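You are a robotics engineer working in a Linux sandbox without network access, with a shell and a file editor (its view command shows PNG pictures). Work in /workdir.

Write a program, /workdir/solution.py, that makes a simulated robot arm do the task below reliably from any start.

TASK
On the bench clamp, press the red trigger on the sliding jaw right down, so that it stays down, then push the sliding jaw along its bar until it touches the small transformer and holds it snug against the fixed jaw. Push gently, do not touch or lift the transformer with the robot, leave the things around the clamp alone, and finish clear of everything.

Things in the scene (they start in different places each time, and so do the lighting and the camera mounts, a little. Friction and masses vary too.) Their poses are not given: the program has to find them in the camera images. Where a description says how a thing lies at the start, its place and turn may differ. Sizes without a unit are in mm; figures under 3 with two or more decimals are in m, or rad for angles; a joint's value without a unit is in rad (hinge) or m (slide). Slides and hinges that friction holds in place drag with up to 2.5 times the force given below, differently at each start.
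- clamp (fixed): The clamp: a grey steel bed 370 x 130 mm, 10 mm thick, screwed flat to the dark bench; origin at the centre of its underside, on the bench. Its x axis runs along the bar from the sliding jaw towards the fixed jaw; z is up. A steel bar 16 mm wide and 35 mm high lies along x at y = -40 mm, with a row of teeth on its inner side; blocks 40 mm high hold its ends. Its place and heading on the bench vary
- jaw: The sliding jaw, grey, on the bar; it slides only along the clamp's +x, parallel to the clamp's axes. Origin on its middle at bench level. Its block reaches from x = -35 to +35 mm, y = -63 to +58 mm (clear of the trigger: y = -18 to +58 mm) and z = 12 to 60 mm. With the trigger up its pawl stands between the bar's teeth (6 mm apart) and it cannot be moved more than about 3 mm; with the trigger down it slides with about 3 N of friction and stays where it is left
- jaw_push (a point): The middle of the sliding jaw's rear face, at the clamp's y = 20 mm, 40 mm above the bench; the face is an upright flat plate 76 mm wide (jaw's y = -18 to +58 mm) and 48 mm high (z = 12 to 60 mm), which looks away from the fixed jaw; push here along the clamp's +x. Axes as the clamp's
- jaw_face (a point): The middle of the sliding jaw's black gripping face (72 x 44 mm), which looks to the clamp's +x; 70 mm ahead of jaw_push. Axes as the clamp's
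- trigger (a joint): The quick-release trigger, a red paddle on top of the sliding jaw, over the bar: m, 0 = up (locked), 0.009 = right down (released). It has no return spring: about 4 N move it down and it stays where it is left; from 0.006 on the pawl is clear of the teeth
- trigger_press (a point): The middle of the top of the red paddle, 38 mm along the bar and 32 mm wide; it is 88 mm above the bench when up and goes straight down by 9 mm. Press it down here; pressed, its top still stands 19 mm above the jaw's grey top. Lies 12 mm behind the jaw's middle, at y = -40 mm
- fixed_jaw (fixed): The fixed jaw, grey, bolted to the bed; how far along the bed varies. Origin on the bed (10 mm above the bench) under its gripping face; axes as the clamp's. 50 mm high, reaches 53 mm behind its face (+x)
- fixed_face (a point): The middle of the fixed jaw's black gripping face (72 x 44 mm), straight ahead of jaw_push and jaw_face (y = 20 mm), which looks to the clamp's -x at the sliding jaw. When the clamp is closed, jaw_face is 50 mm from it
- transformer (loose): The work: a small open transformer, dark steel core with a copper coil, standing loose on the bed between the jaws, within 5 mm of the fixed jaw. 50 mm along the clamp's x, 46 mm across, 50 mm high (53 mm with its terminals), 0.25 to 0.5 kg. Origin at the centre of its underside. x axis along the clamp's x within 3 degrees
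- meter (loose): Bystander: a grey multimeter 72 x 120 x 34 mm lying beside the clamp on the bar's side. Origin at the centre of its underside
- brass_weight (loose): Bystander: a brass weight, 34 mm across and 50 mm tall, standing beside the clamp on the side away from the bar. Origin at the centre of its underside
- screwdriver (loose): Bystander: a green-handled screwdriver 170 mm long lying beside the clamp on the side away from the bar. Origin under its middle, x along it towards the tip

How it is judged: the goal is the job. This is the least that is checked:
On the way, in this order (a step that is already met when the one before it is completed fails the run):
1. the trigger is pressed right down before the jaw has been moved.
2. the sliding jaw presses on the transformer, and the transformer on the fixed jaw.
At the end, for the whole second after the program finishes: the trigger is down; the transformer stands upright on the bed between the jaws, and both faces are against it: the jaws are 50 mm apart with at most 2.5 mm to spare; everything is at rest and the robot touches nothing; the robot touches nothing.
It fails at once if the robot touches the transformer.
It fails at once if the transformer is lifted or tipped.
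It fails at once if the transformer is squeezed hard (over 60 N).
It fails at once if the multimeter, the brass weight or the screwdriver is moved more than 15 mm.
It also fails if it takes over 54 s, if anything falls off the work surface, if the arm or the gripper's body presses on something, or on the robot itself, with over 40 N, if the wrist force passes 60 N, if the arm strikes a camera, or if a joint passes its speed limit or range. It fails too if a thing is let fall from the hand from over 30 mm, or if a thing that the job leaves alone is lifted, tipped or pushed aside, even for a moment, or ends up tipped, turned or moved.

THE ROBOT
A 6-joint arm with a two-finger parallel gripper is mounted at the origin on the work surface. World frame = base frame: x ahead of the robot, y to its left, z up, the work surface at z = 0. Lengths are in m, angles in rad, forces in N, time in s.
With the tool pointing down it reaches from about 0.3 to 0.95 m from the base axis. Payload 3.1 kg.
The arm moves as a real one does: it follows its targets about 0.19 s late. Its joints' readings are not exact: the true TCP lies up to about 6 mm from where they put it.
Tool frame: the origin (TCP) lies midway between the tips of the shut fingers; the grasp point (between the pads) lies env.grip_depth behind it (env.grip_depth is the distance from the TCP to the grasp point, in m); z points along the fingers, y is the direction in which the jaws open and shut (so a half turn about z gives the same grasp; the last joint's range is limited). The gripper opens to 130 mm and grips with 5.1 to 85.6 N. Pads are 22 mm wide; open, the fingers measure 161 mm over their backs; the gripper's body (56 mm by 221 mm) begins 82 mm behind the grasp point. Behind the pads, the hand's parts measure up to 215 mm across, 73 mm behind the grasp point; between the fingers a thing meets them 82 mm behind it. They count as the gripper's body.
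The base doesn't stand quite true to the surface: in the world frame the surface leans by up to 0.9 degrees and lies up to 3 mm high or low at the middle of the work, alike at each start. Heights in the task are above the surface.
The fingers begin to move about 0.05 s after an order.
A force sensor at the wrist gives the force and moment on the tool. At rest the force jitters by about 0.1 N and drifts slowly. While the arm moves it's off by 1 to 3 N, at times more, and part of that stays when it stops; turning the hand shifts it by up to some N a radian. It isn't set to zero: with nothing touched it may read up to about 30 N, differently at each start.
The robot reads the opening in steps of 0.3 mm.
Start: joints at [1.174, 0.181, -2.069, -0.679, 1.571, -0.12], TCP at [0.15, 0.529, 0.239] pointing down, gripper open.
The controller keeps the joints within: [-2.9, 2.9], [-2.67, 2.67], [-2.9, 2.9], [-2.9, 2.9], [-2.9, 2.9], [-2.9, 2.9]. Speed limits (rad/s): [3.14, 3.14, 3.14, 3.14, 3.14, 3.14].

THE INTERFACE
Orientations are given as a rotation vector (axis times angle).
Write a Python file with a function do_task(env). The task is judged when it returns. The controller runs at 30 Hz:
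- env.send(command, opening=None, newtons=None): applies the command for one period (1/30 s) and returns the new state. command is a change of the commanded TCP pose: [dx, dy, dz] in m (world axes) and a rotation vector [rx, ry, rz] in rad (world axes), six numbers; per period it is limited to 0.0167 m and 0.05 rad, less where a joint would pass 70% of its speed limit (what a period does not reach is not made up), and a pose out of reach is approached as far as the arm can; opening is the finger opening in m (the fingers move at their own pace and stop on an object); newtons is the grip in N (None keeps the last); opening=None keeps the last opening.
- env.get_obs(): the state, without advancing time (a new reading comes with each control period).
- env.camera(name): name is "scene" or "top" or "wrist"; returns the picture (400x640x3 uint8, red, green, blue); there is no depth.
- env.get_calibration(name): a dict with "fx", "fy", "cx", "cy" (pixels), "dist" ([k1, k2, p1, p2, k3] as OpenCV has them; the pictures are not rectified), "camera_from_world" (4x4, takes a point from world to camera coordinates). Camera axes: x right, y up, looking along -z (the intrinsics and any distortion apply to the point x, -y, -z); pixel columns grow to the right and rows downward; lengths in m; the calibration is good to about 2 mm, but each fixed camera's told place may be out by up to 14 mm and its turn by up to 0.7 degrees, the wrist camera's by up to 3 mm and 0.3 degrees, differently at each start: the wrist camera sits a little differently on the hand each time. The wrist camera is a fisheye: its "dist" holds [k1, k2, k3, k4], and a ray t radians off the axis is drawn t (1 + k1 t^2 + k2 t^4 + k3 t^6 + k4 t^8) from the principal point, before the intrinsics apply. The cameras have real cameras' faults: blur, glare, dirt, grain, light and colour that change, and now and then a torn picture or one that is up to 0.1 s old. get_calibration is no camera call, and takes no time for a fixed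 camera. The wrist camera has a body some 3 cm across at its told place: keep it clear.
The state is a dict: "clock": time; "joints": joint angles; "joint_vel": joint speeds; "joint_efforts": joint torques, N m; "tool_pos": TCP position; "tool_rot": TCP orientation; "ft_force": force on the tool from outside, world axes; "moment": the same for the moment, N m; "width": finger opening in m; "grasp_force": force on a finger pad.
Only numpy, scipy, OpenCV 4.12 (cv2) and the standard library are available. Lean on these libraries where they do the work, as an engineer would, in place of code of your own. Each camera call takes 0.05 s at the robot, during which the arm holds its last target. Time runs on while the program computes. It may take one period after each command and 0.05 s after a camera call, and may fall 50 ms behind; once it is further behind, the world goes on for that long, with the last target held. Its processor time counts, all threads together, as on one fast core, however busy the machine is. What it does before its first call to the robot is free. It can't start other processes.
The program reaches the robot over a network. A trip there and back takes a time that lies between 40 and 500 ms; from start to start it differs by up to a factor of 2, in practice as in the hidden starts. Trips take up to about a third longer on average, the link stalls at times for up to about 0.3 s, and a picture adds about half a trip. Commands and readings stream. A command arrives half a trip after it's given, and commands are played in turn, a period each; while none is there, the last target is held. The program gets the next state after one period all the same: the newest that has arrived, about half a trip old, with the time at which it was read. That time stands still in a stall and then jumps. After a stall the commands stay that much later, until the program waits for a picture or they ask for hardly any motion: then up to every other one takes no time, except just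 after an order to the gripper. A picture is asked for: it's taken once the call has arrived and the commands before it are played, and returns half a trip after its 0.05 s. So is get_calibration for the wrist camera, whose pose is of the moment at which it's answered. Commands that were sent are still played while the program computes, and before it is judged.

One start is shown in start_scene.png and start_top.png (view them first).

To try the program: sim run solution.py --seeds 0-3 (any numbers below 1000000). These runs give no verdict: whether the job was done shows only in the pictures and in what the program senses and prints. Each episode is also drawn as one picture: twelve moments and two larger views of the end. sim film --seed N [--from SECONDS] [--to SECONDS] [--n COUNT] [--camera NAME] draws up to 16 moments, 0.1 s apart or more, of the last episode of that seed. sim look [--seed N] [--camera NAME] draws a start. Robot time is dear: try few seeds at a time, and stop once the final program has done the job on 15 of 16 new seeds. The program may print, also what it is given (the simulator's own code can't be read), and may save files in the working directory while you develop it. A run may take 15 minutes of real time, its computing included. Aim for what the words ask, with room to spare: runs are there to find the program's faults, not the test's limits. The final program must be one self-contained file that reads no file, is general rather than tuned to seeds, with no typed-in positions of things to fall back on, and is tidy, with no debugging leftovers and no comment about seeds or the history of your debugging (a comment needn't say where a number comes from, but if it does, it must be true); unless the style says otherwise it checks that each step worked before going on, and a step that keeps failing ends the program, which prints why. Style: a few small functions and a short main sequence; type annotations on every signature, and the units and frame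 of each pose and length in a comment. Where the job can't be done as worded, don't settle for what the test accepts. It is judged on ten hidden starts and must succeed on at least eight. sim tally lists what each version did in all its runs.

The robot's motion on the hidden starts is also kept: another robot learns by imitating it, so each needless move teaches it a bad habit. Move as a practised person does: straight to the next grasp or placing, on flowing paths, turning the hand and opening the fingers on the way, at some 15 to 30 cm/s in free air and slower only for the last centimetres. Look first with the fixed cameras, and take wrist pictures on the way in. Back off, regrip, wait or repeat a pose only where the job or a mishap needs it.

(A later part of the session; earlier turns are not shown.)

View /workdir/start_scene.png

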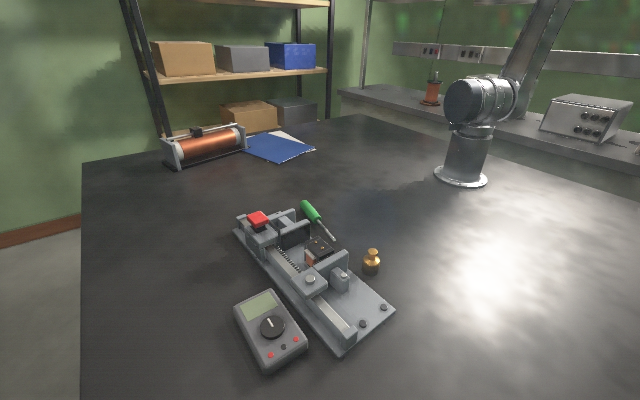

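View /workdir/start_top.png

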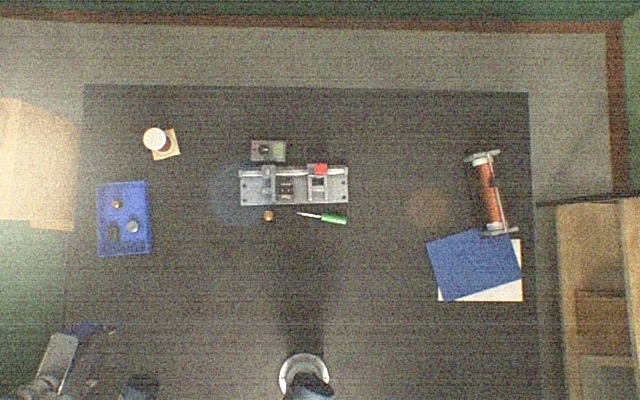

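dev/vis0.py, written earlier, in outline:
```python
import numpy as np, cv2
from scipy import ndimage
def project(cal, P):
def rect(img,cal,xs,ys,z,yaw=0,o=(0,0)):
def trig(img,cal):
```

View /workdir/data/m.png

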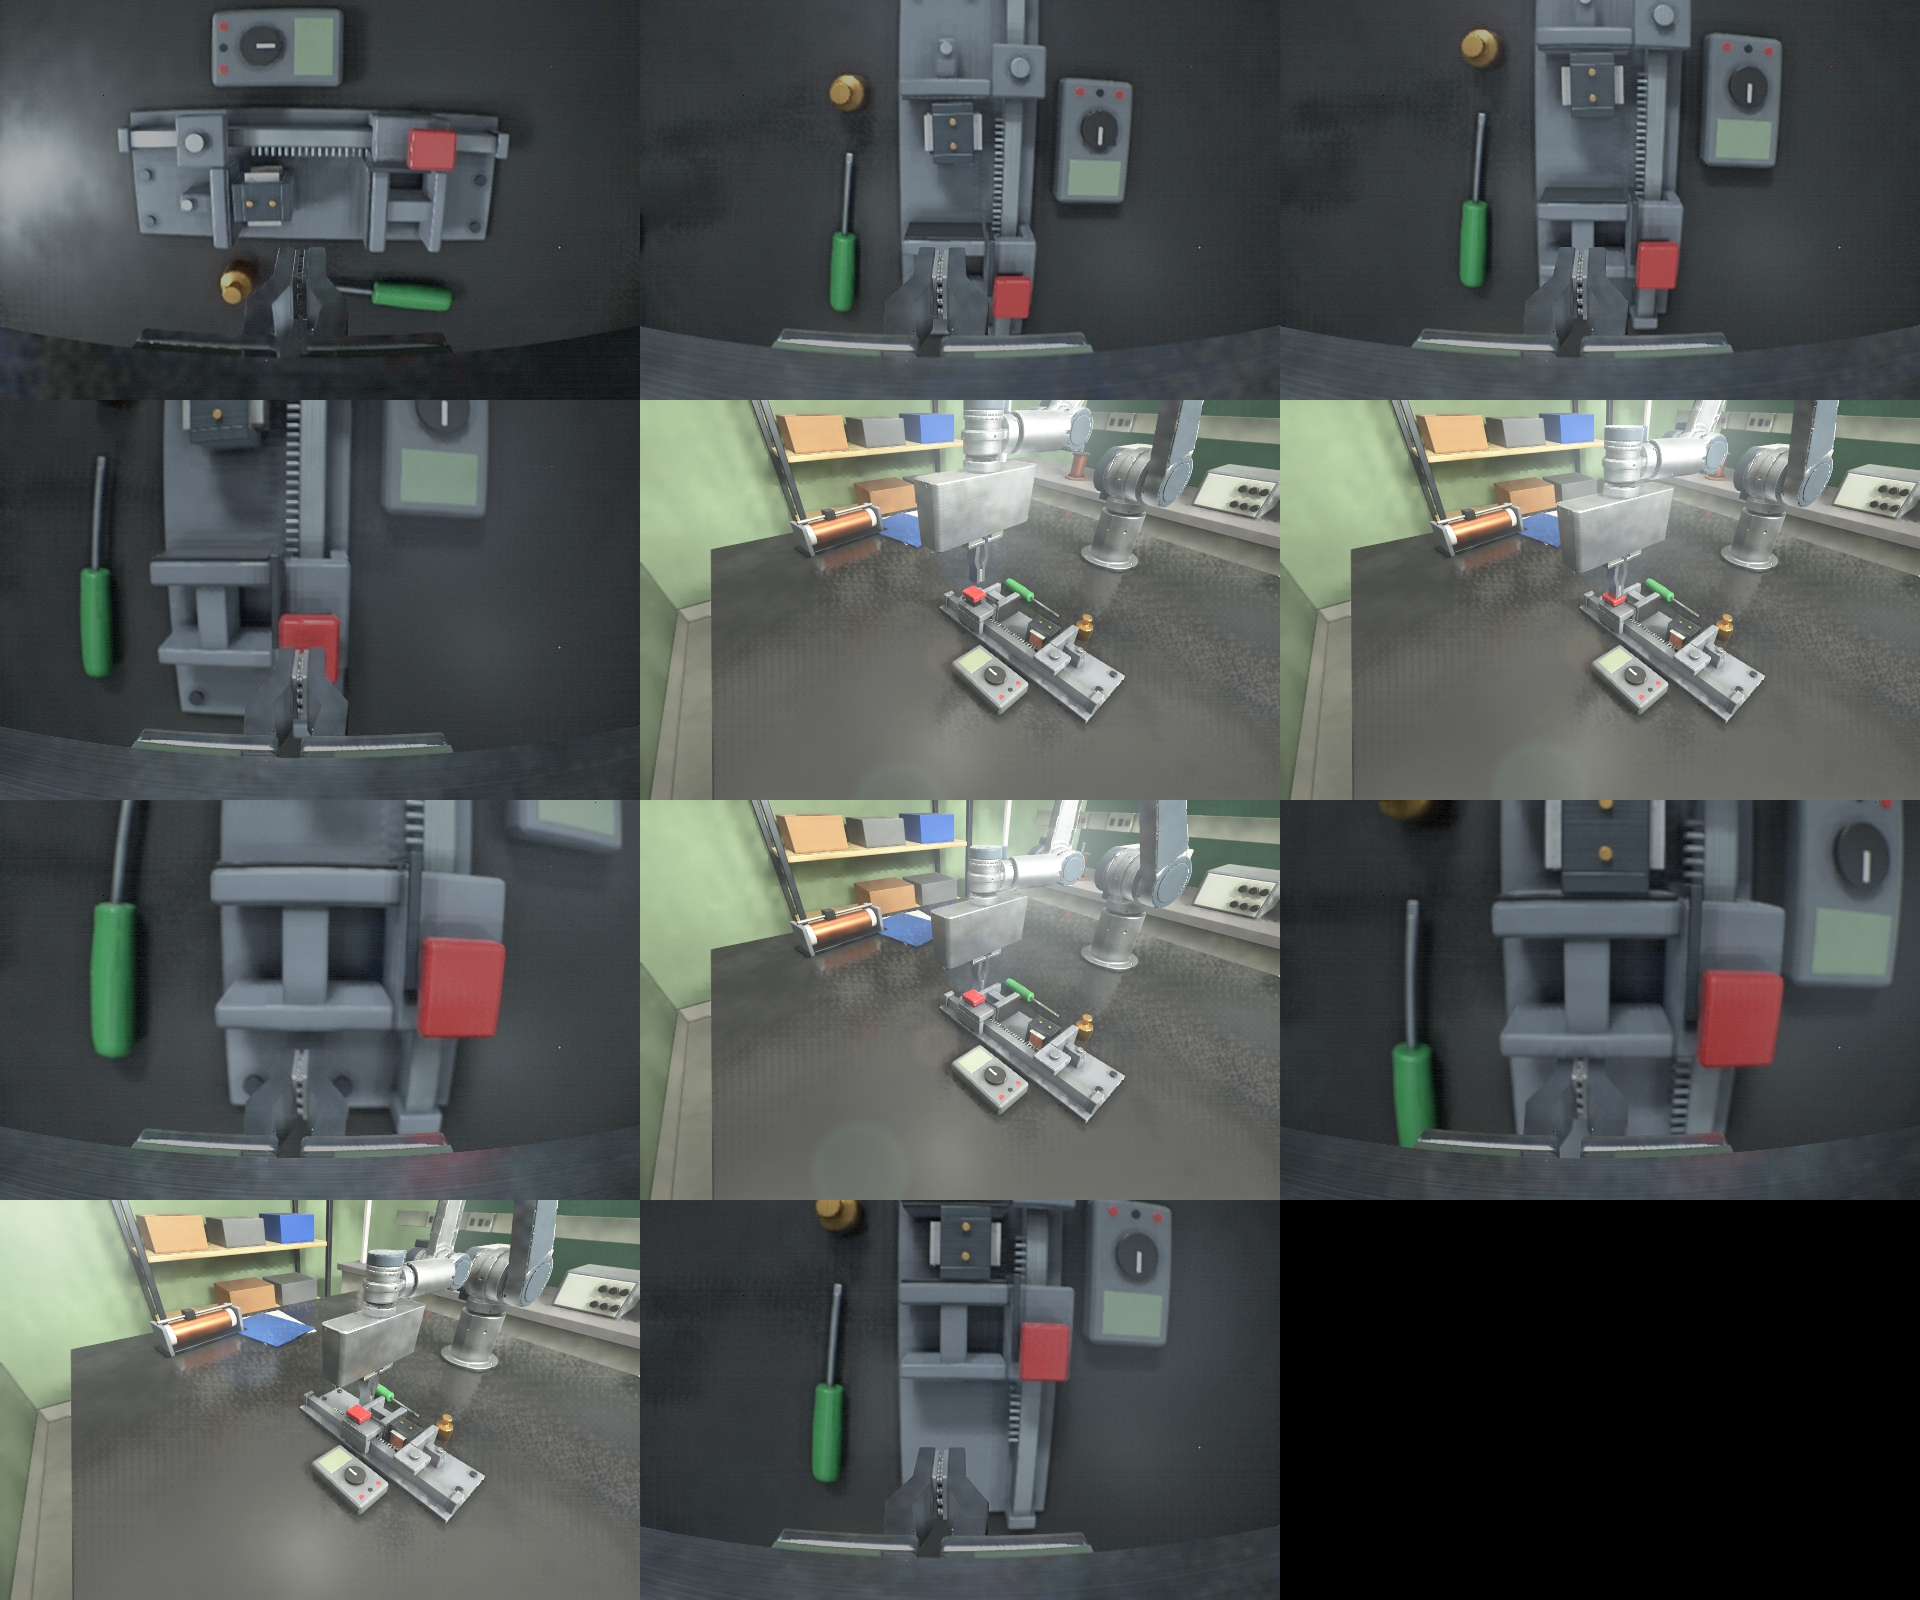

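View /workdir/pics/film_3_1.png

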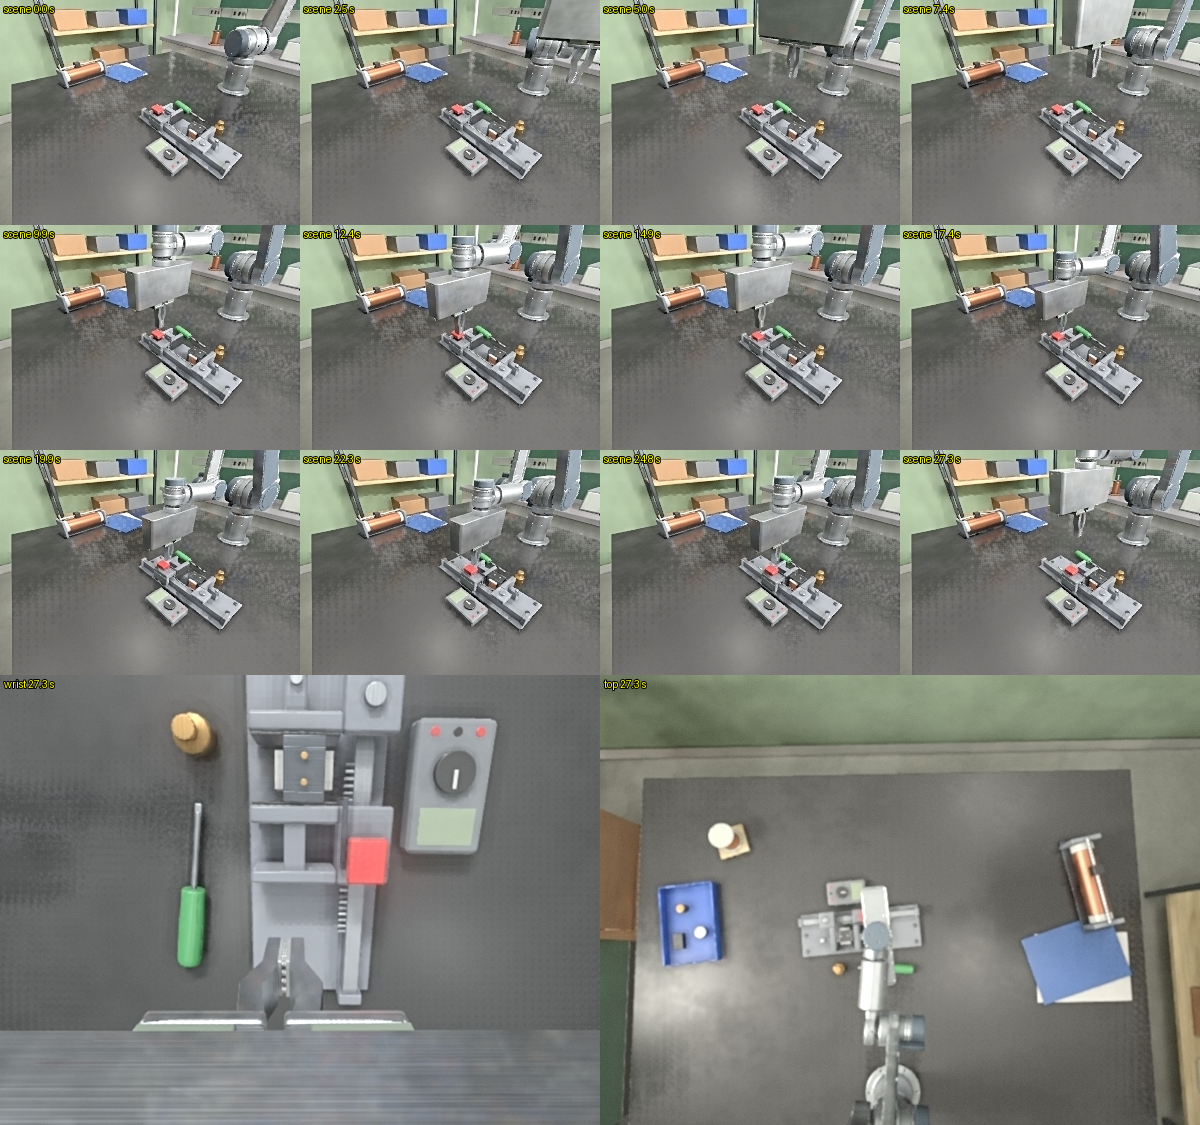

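```bash
cd /workdir; python3 -c "
import pickle,cv2,numpy as np,sys
sys.path.insert(0,'dev')
from vis0 import *
np.set_printoptions(precision=1,suppress=True,linewidth=200)
log,views=pickle.load(open('data/e_220450403.pkl','rb'))
f0=log[0][1]['ft_force']
for i in list(range(0,50,4))+list(range(50,270,8))+list(range(389,467,4)):
    p,o,t=log[i]; print(i,round(o['clock'],2),p*1000,(o['tool_pos']-p)*1000,o['ft_force']-f0,round(o['width'],3))
c=np.diff([l[1]['clock'] for l in log]); print([(i,round(x,2)) for i,x in enumerate(c) if x<0.01 or x>0.06])
out=[]
for k in (2,3,4,11):
    n,im,cal,o=views[k]
    r=rect(im,cal,np.arange(-.1,.3,.0005),np.arange(-.05,.13,.0005),.06,np.radians(95),(.531,.002))
    r=cv2.convertScaleAbs(r,alpha=1.5)
    for x in range(0,800,20): cv2.line(r,(0,x),(12 if x%100 else 30,x),(255,255,0))
    for y in range(0,360,20): cv2.line(r,(y,0),(y,12 if y%100 else 30),(255,255,0))
    out.append(r[...,::-1])
cv2.imwrite('data/m.png',np.hstack(out))
"
```

View /workdir/data/m.png

```text
0 0.29 [150.8 528.2 238. ] [-0.  0.  0.] [0. 0. 0.] 0.13
4 0.42 [151.2 527.8 238. ] [-0.3  0.5  0.1] [-0.   0.2 -0.1] 0.118
8 0.56 [152.7 525.8 237.9] [-1.9  2.4  0.2] [0.1 0.4 0.3] 0.081
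12 0.69 [156.2 521.4 237.7] [-4.8  6.8  1.3] [-0.1  0.2 -0.6] 0.041
16 0.82 [162.  513.9 237.4] [-8.8 12.2  2.1] [-0.2  0.6 -0.2] 0.006
20 0.95 [170.6 503.  236.9] [-14.7  17.9   1.8] [-0.4  0.7 -0. ] 0.001
24 1.09 [182.  488.4 236.3] [-18.8  23.2   1.7] [-0.9  1.   0.3] 0.001
28 1.23 [196.2 470.2 235.6] [-22.6  28.8   1.8] [-0.9  0.6  0.2] 0.001
32 1.36 [213.  448.6 234.7] [-26.6  34.4   2.1] [0.1 0.6 0.4] 0.001
36 1.49 [232.3 424.  233.7] [-30.5  39.7   2.3] [-0.5  0.9  0.4] 0.001
40 1.62 [253.5 396.8 232.6] [-34.   44.5   2.6] [-1.1  1.2 -0.6] 0.001
44 1.76 [276.2 367.6 231.4] [-36.9  48.4   2.8] [-1.5  0.1  0. ] 0.001
48 1.89 [300.  337.2 230.1] [-38.9  51.2   2.9] [-1.   0.2  1.2] 0.001
50 1.96 [312.1 321.7 229.5] [-39.7  52.2   3. ] [-0.5  0.3 -0.2] 0.001
58 2.23 [360.4 259.8 226.9] [-40.3  53.2   3. ] [ 1.4  1.3 -0.3] 0.001
66 2.49 [405.1 202.6 224.6] [-36.3  47.3   3.8] [-0.3  1.1  0.5] 0.001
74 2.76 [442.4 154.9 222.6] [-32.6  38.4   1.8] [-1.8 -0.5  1.9] 0.001
82 3.02 [469.4 120.3 221.2] [-24.6  27.2   1.4] [-0.8 -0.9  0.1] 0.001
90 3.29 [485.1 100.1 220.3] [-14.8  16.    1.2] [-0.7  0.6 -0.6] 0.001
98 3.56 [491.1  92.5 220. ] [-5.8  7.   0.8] [-1.5 -0.1 -0.4] 0.001
106 3.83 [491.7  91.7 220. ] [-1.2  1.8  0.7] [-1.4  0.4 -0.5] 0.001
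114 4.09 [491.7  91.7 220. ] [-0.4  1.   0.7] [-1.7  0.7 -0.1] 0.001
122 4.5 [491.5  91.7 220. ] [-0.2  0.9  0.7] [-1.7  0.6  0.3] 0.001
130 4.78 [490.   91.6 220. ] [1.3 1.  0.6] [-1.5  0.4  0.5] 0.001
138 5.04 [486.5  91.3 220. ] [4.3 1.2 0.9] [-1.7  0.5  0.4] 0.001
146 5.31 [481.7  90.8 220. ] [5.1 1.3 0.7] [-1.2  0.1  0.1] 0.001
154 5.58 [477.   90.4 220. ] [5.  1.3 0.5] [0.6 0.1 0.1] 0.001
162 5.84 [473.5  90.1 220. ] [3.9 1.2 0.6] [0.5 0.3 0.2] 0.001
170 6.11 [471.9  90.  220. ] [2.3 1.  0.6] [ 0.2  1.2 -0.1] 0.001
178 6.38 [471.8  90.  220. ] [0.8 0.9 0.5] [ 0.1  0.9 -0.1] 0.001
186 6.64 [471.8  90.  220. ] [-0.4  0.9  0.4] [0.8 0.7 0.1] 0.001
194 7.07 [472.3  84.2 217.1] [-1.   6.5  3.4] [1.  0.8 0. ] 0.001
202 7.33 [474.5  58.5 204.2] [-2.5 24.8 12.4] [-0.1  1.   0.6] 0.001
210 7.6 [475.2  50.1 200. ] [-1.   5.7  3.9] [ 0.5  1.  -0.4] 0.001
218 7.86 [475.2  50.1 200. ] [-0.5  0.6  0.8] [0.7 0.6 0.2] 0.001
226 8.29 [476.4  49.1 198.1] [-1.7  1.8  2.5] [0.5 0.8 0.6] 0.001
234 8.56 [489.3  38.  177.3] [-11.3  10.7  18.4] [-0.1  1.   0.5] 0.001
242 8.82 [511.7  18.7 141.2] [-18.7  18.8  30.2] [ 0.6 -0.1  0.3] 0.001
250 9.09 [528.    4.6 114.8] [-16.2  12.4  20.2] [ 0.2  0.8 -0.7] 0.001
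258 9.36 [531.   2. 110.] [-4.9  3.1  3.7] [ 0.5 -0.1 -0.2] 0.001
266 9.62 [531.   2. 110.] [-1.   1.   0.7] [0.6 0.7 0.5] 0.001
389 14.1 [531.    2.   70.5] [0.1 0.7 4.1] [-27.9   1.6  44.8] 0.001
393 14.23 [531.    2.   75.7] [ 0.1  0.7 -1.1] [-27.5   1.4  44.7] 0.001
397 14.37 [531.    2.   90.2] [ -0.5   0.7 -15.3] [-6.1  1.2 15.7] 0.001
401 14.5 [531.    2.  104.7] [ -2.7   1.1 -24.9] [-0.2  1.7 -2. ] 0.001
405 14.63 [531.    2.  109.9] [ -1.9   0.6 -16.3] [0.7 0.6 0.3] 0.001
409 14.77 [530.1   1.1 110. ] [-0.5  1.5 -5.8] [0.6 0.9 0.3] 0.001
413 14.9 [522.6  -6.4 110. ] [ 7.   8.9 -1.6] [0.4 1.1 0. ] 0.001
417 15.03 [507.6 -21.2 110. ] [19.8 21.6  0.4] [1.5 0.3 0.3] 0.001
421 15.17 [490.8 -37.9 110. ] [25.7 28.3  0.4] [ 0.9  1.  -0.1] 0.001
425 15.3 [479.2 -49.5 110. ] [22.2 23.7  0.4] [ 0.1  1.5 -0.6] 0.001
429 15.43 [475.6 -53.  110. ] [11.1 10.1  0.5] [-0.4 -1.6  1. ] 0.001
433 15.57 [475.6 -53.  108.9] [2.9 2.8 1.7] [-0.2  0.3 -0.3] 0.001
437 15.7 [475.6 -53.   99.3] [ 0.3  0.8 11. ] [ 0.3  0.1 -0.7] 0.001
441 15.83 [475.6 -53.   80.4] [ 0.4  0.6 26.5] [0.5 0.4 0.9] 0.001
445 15.97 [475.6 -53.   59.3] [ 0.3  0.6 34.4] [0.3 0.2 1.4] 0.001
449 16.1 [475.6 -53.   44.5] [ 0.2  0.6 30. ] [-0.2 -0.  -0.3] 0.001
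453 16.23 [475.6 -53.   40. ] [-0.2  0.7 16.3] [ 0.3  1.2 -0.7] 0.001
457 16.37 [475.6 -53.   40. ] [-0.5  0.7  5.6] [ 0.2  0.4 -0.5] 0.001
461 16.5 [475.6 -53.   40. ] [-0.3  0.8  2.1] [ 0.4  0.6 -0.1] 0.001
465 16.63 [475.6 -53.   40. ] [-0.3  0.8  1.2] [0.6 0.8 0.1] 0.001
[(116, np.float64(0.18)), (188, np.float64(0.19)), (221, np.float64(0.19)), (269, np.float64(0.3)), (388, np.float64(0.14)), (466, np.float64(0.3)), (667, np.float64(0.3))]
```

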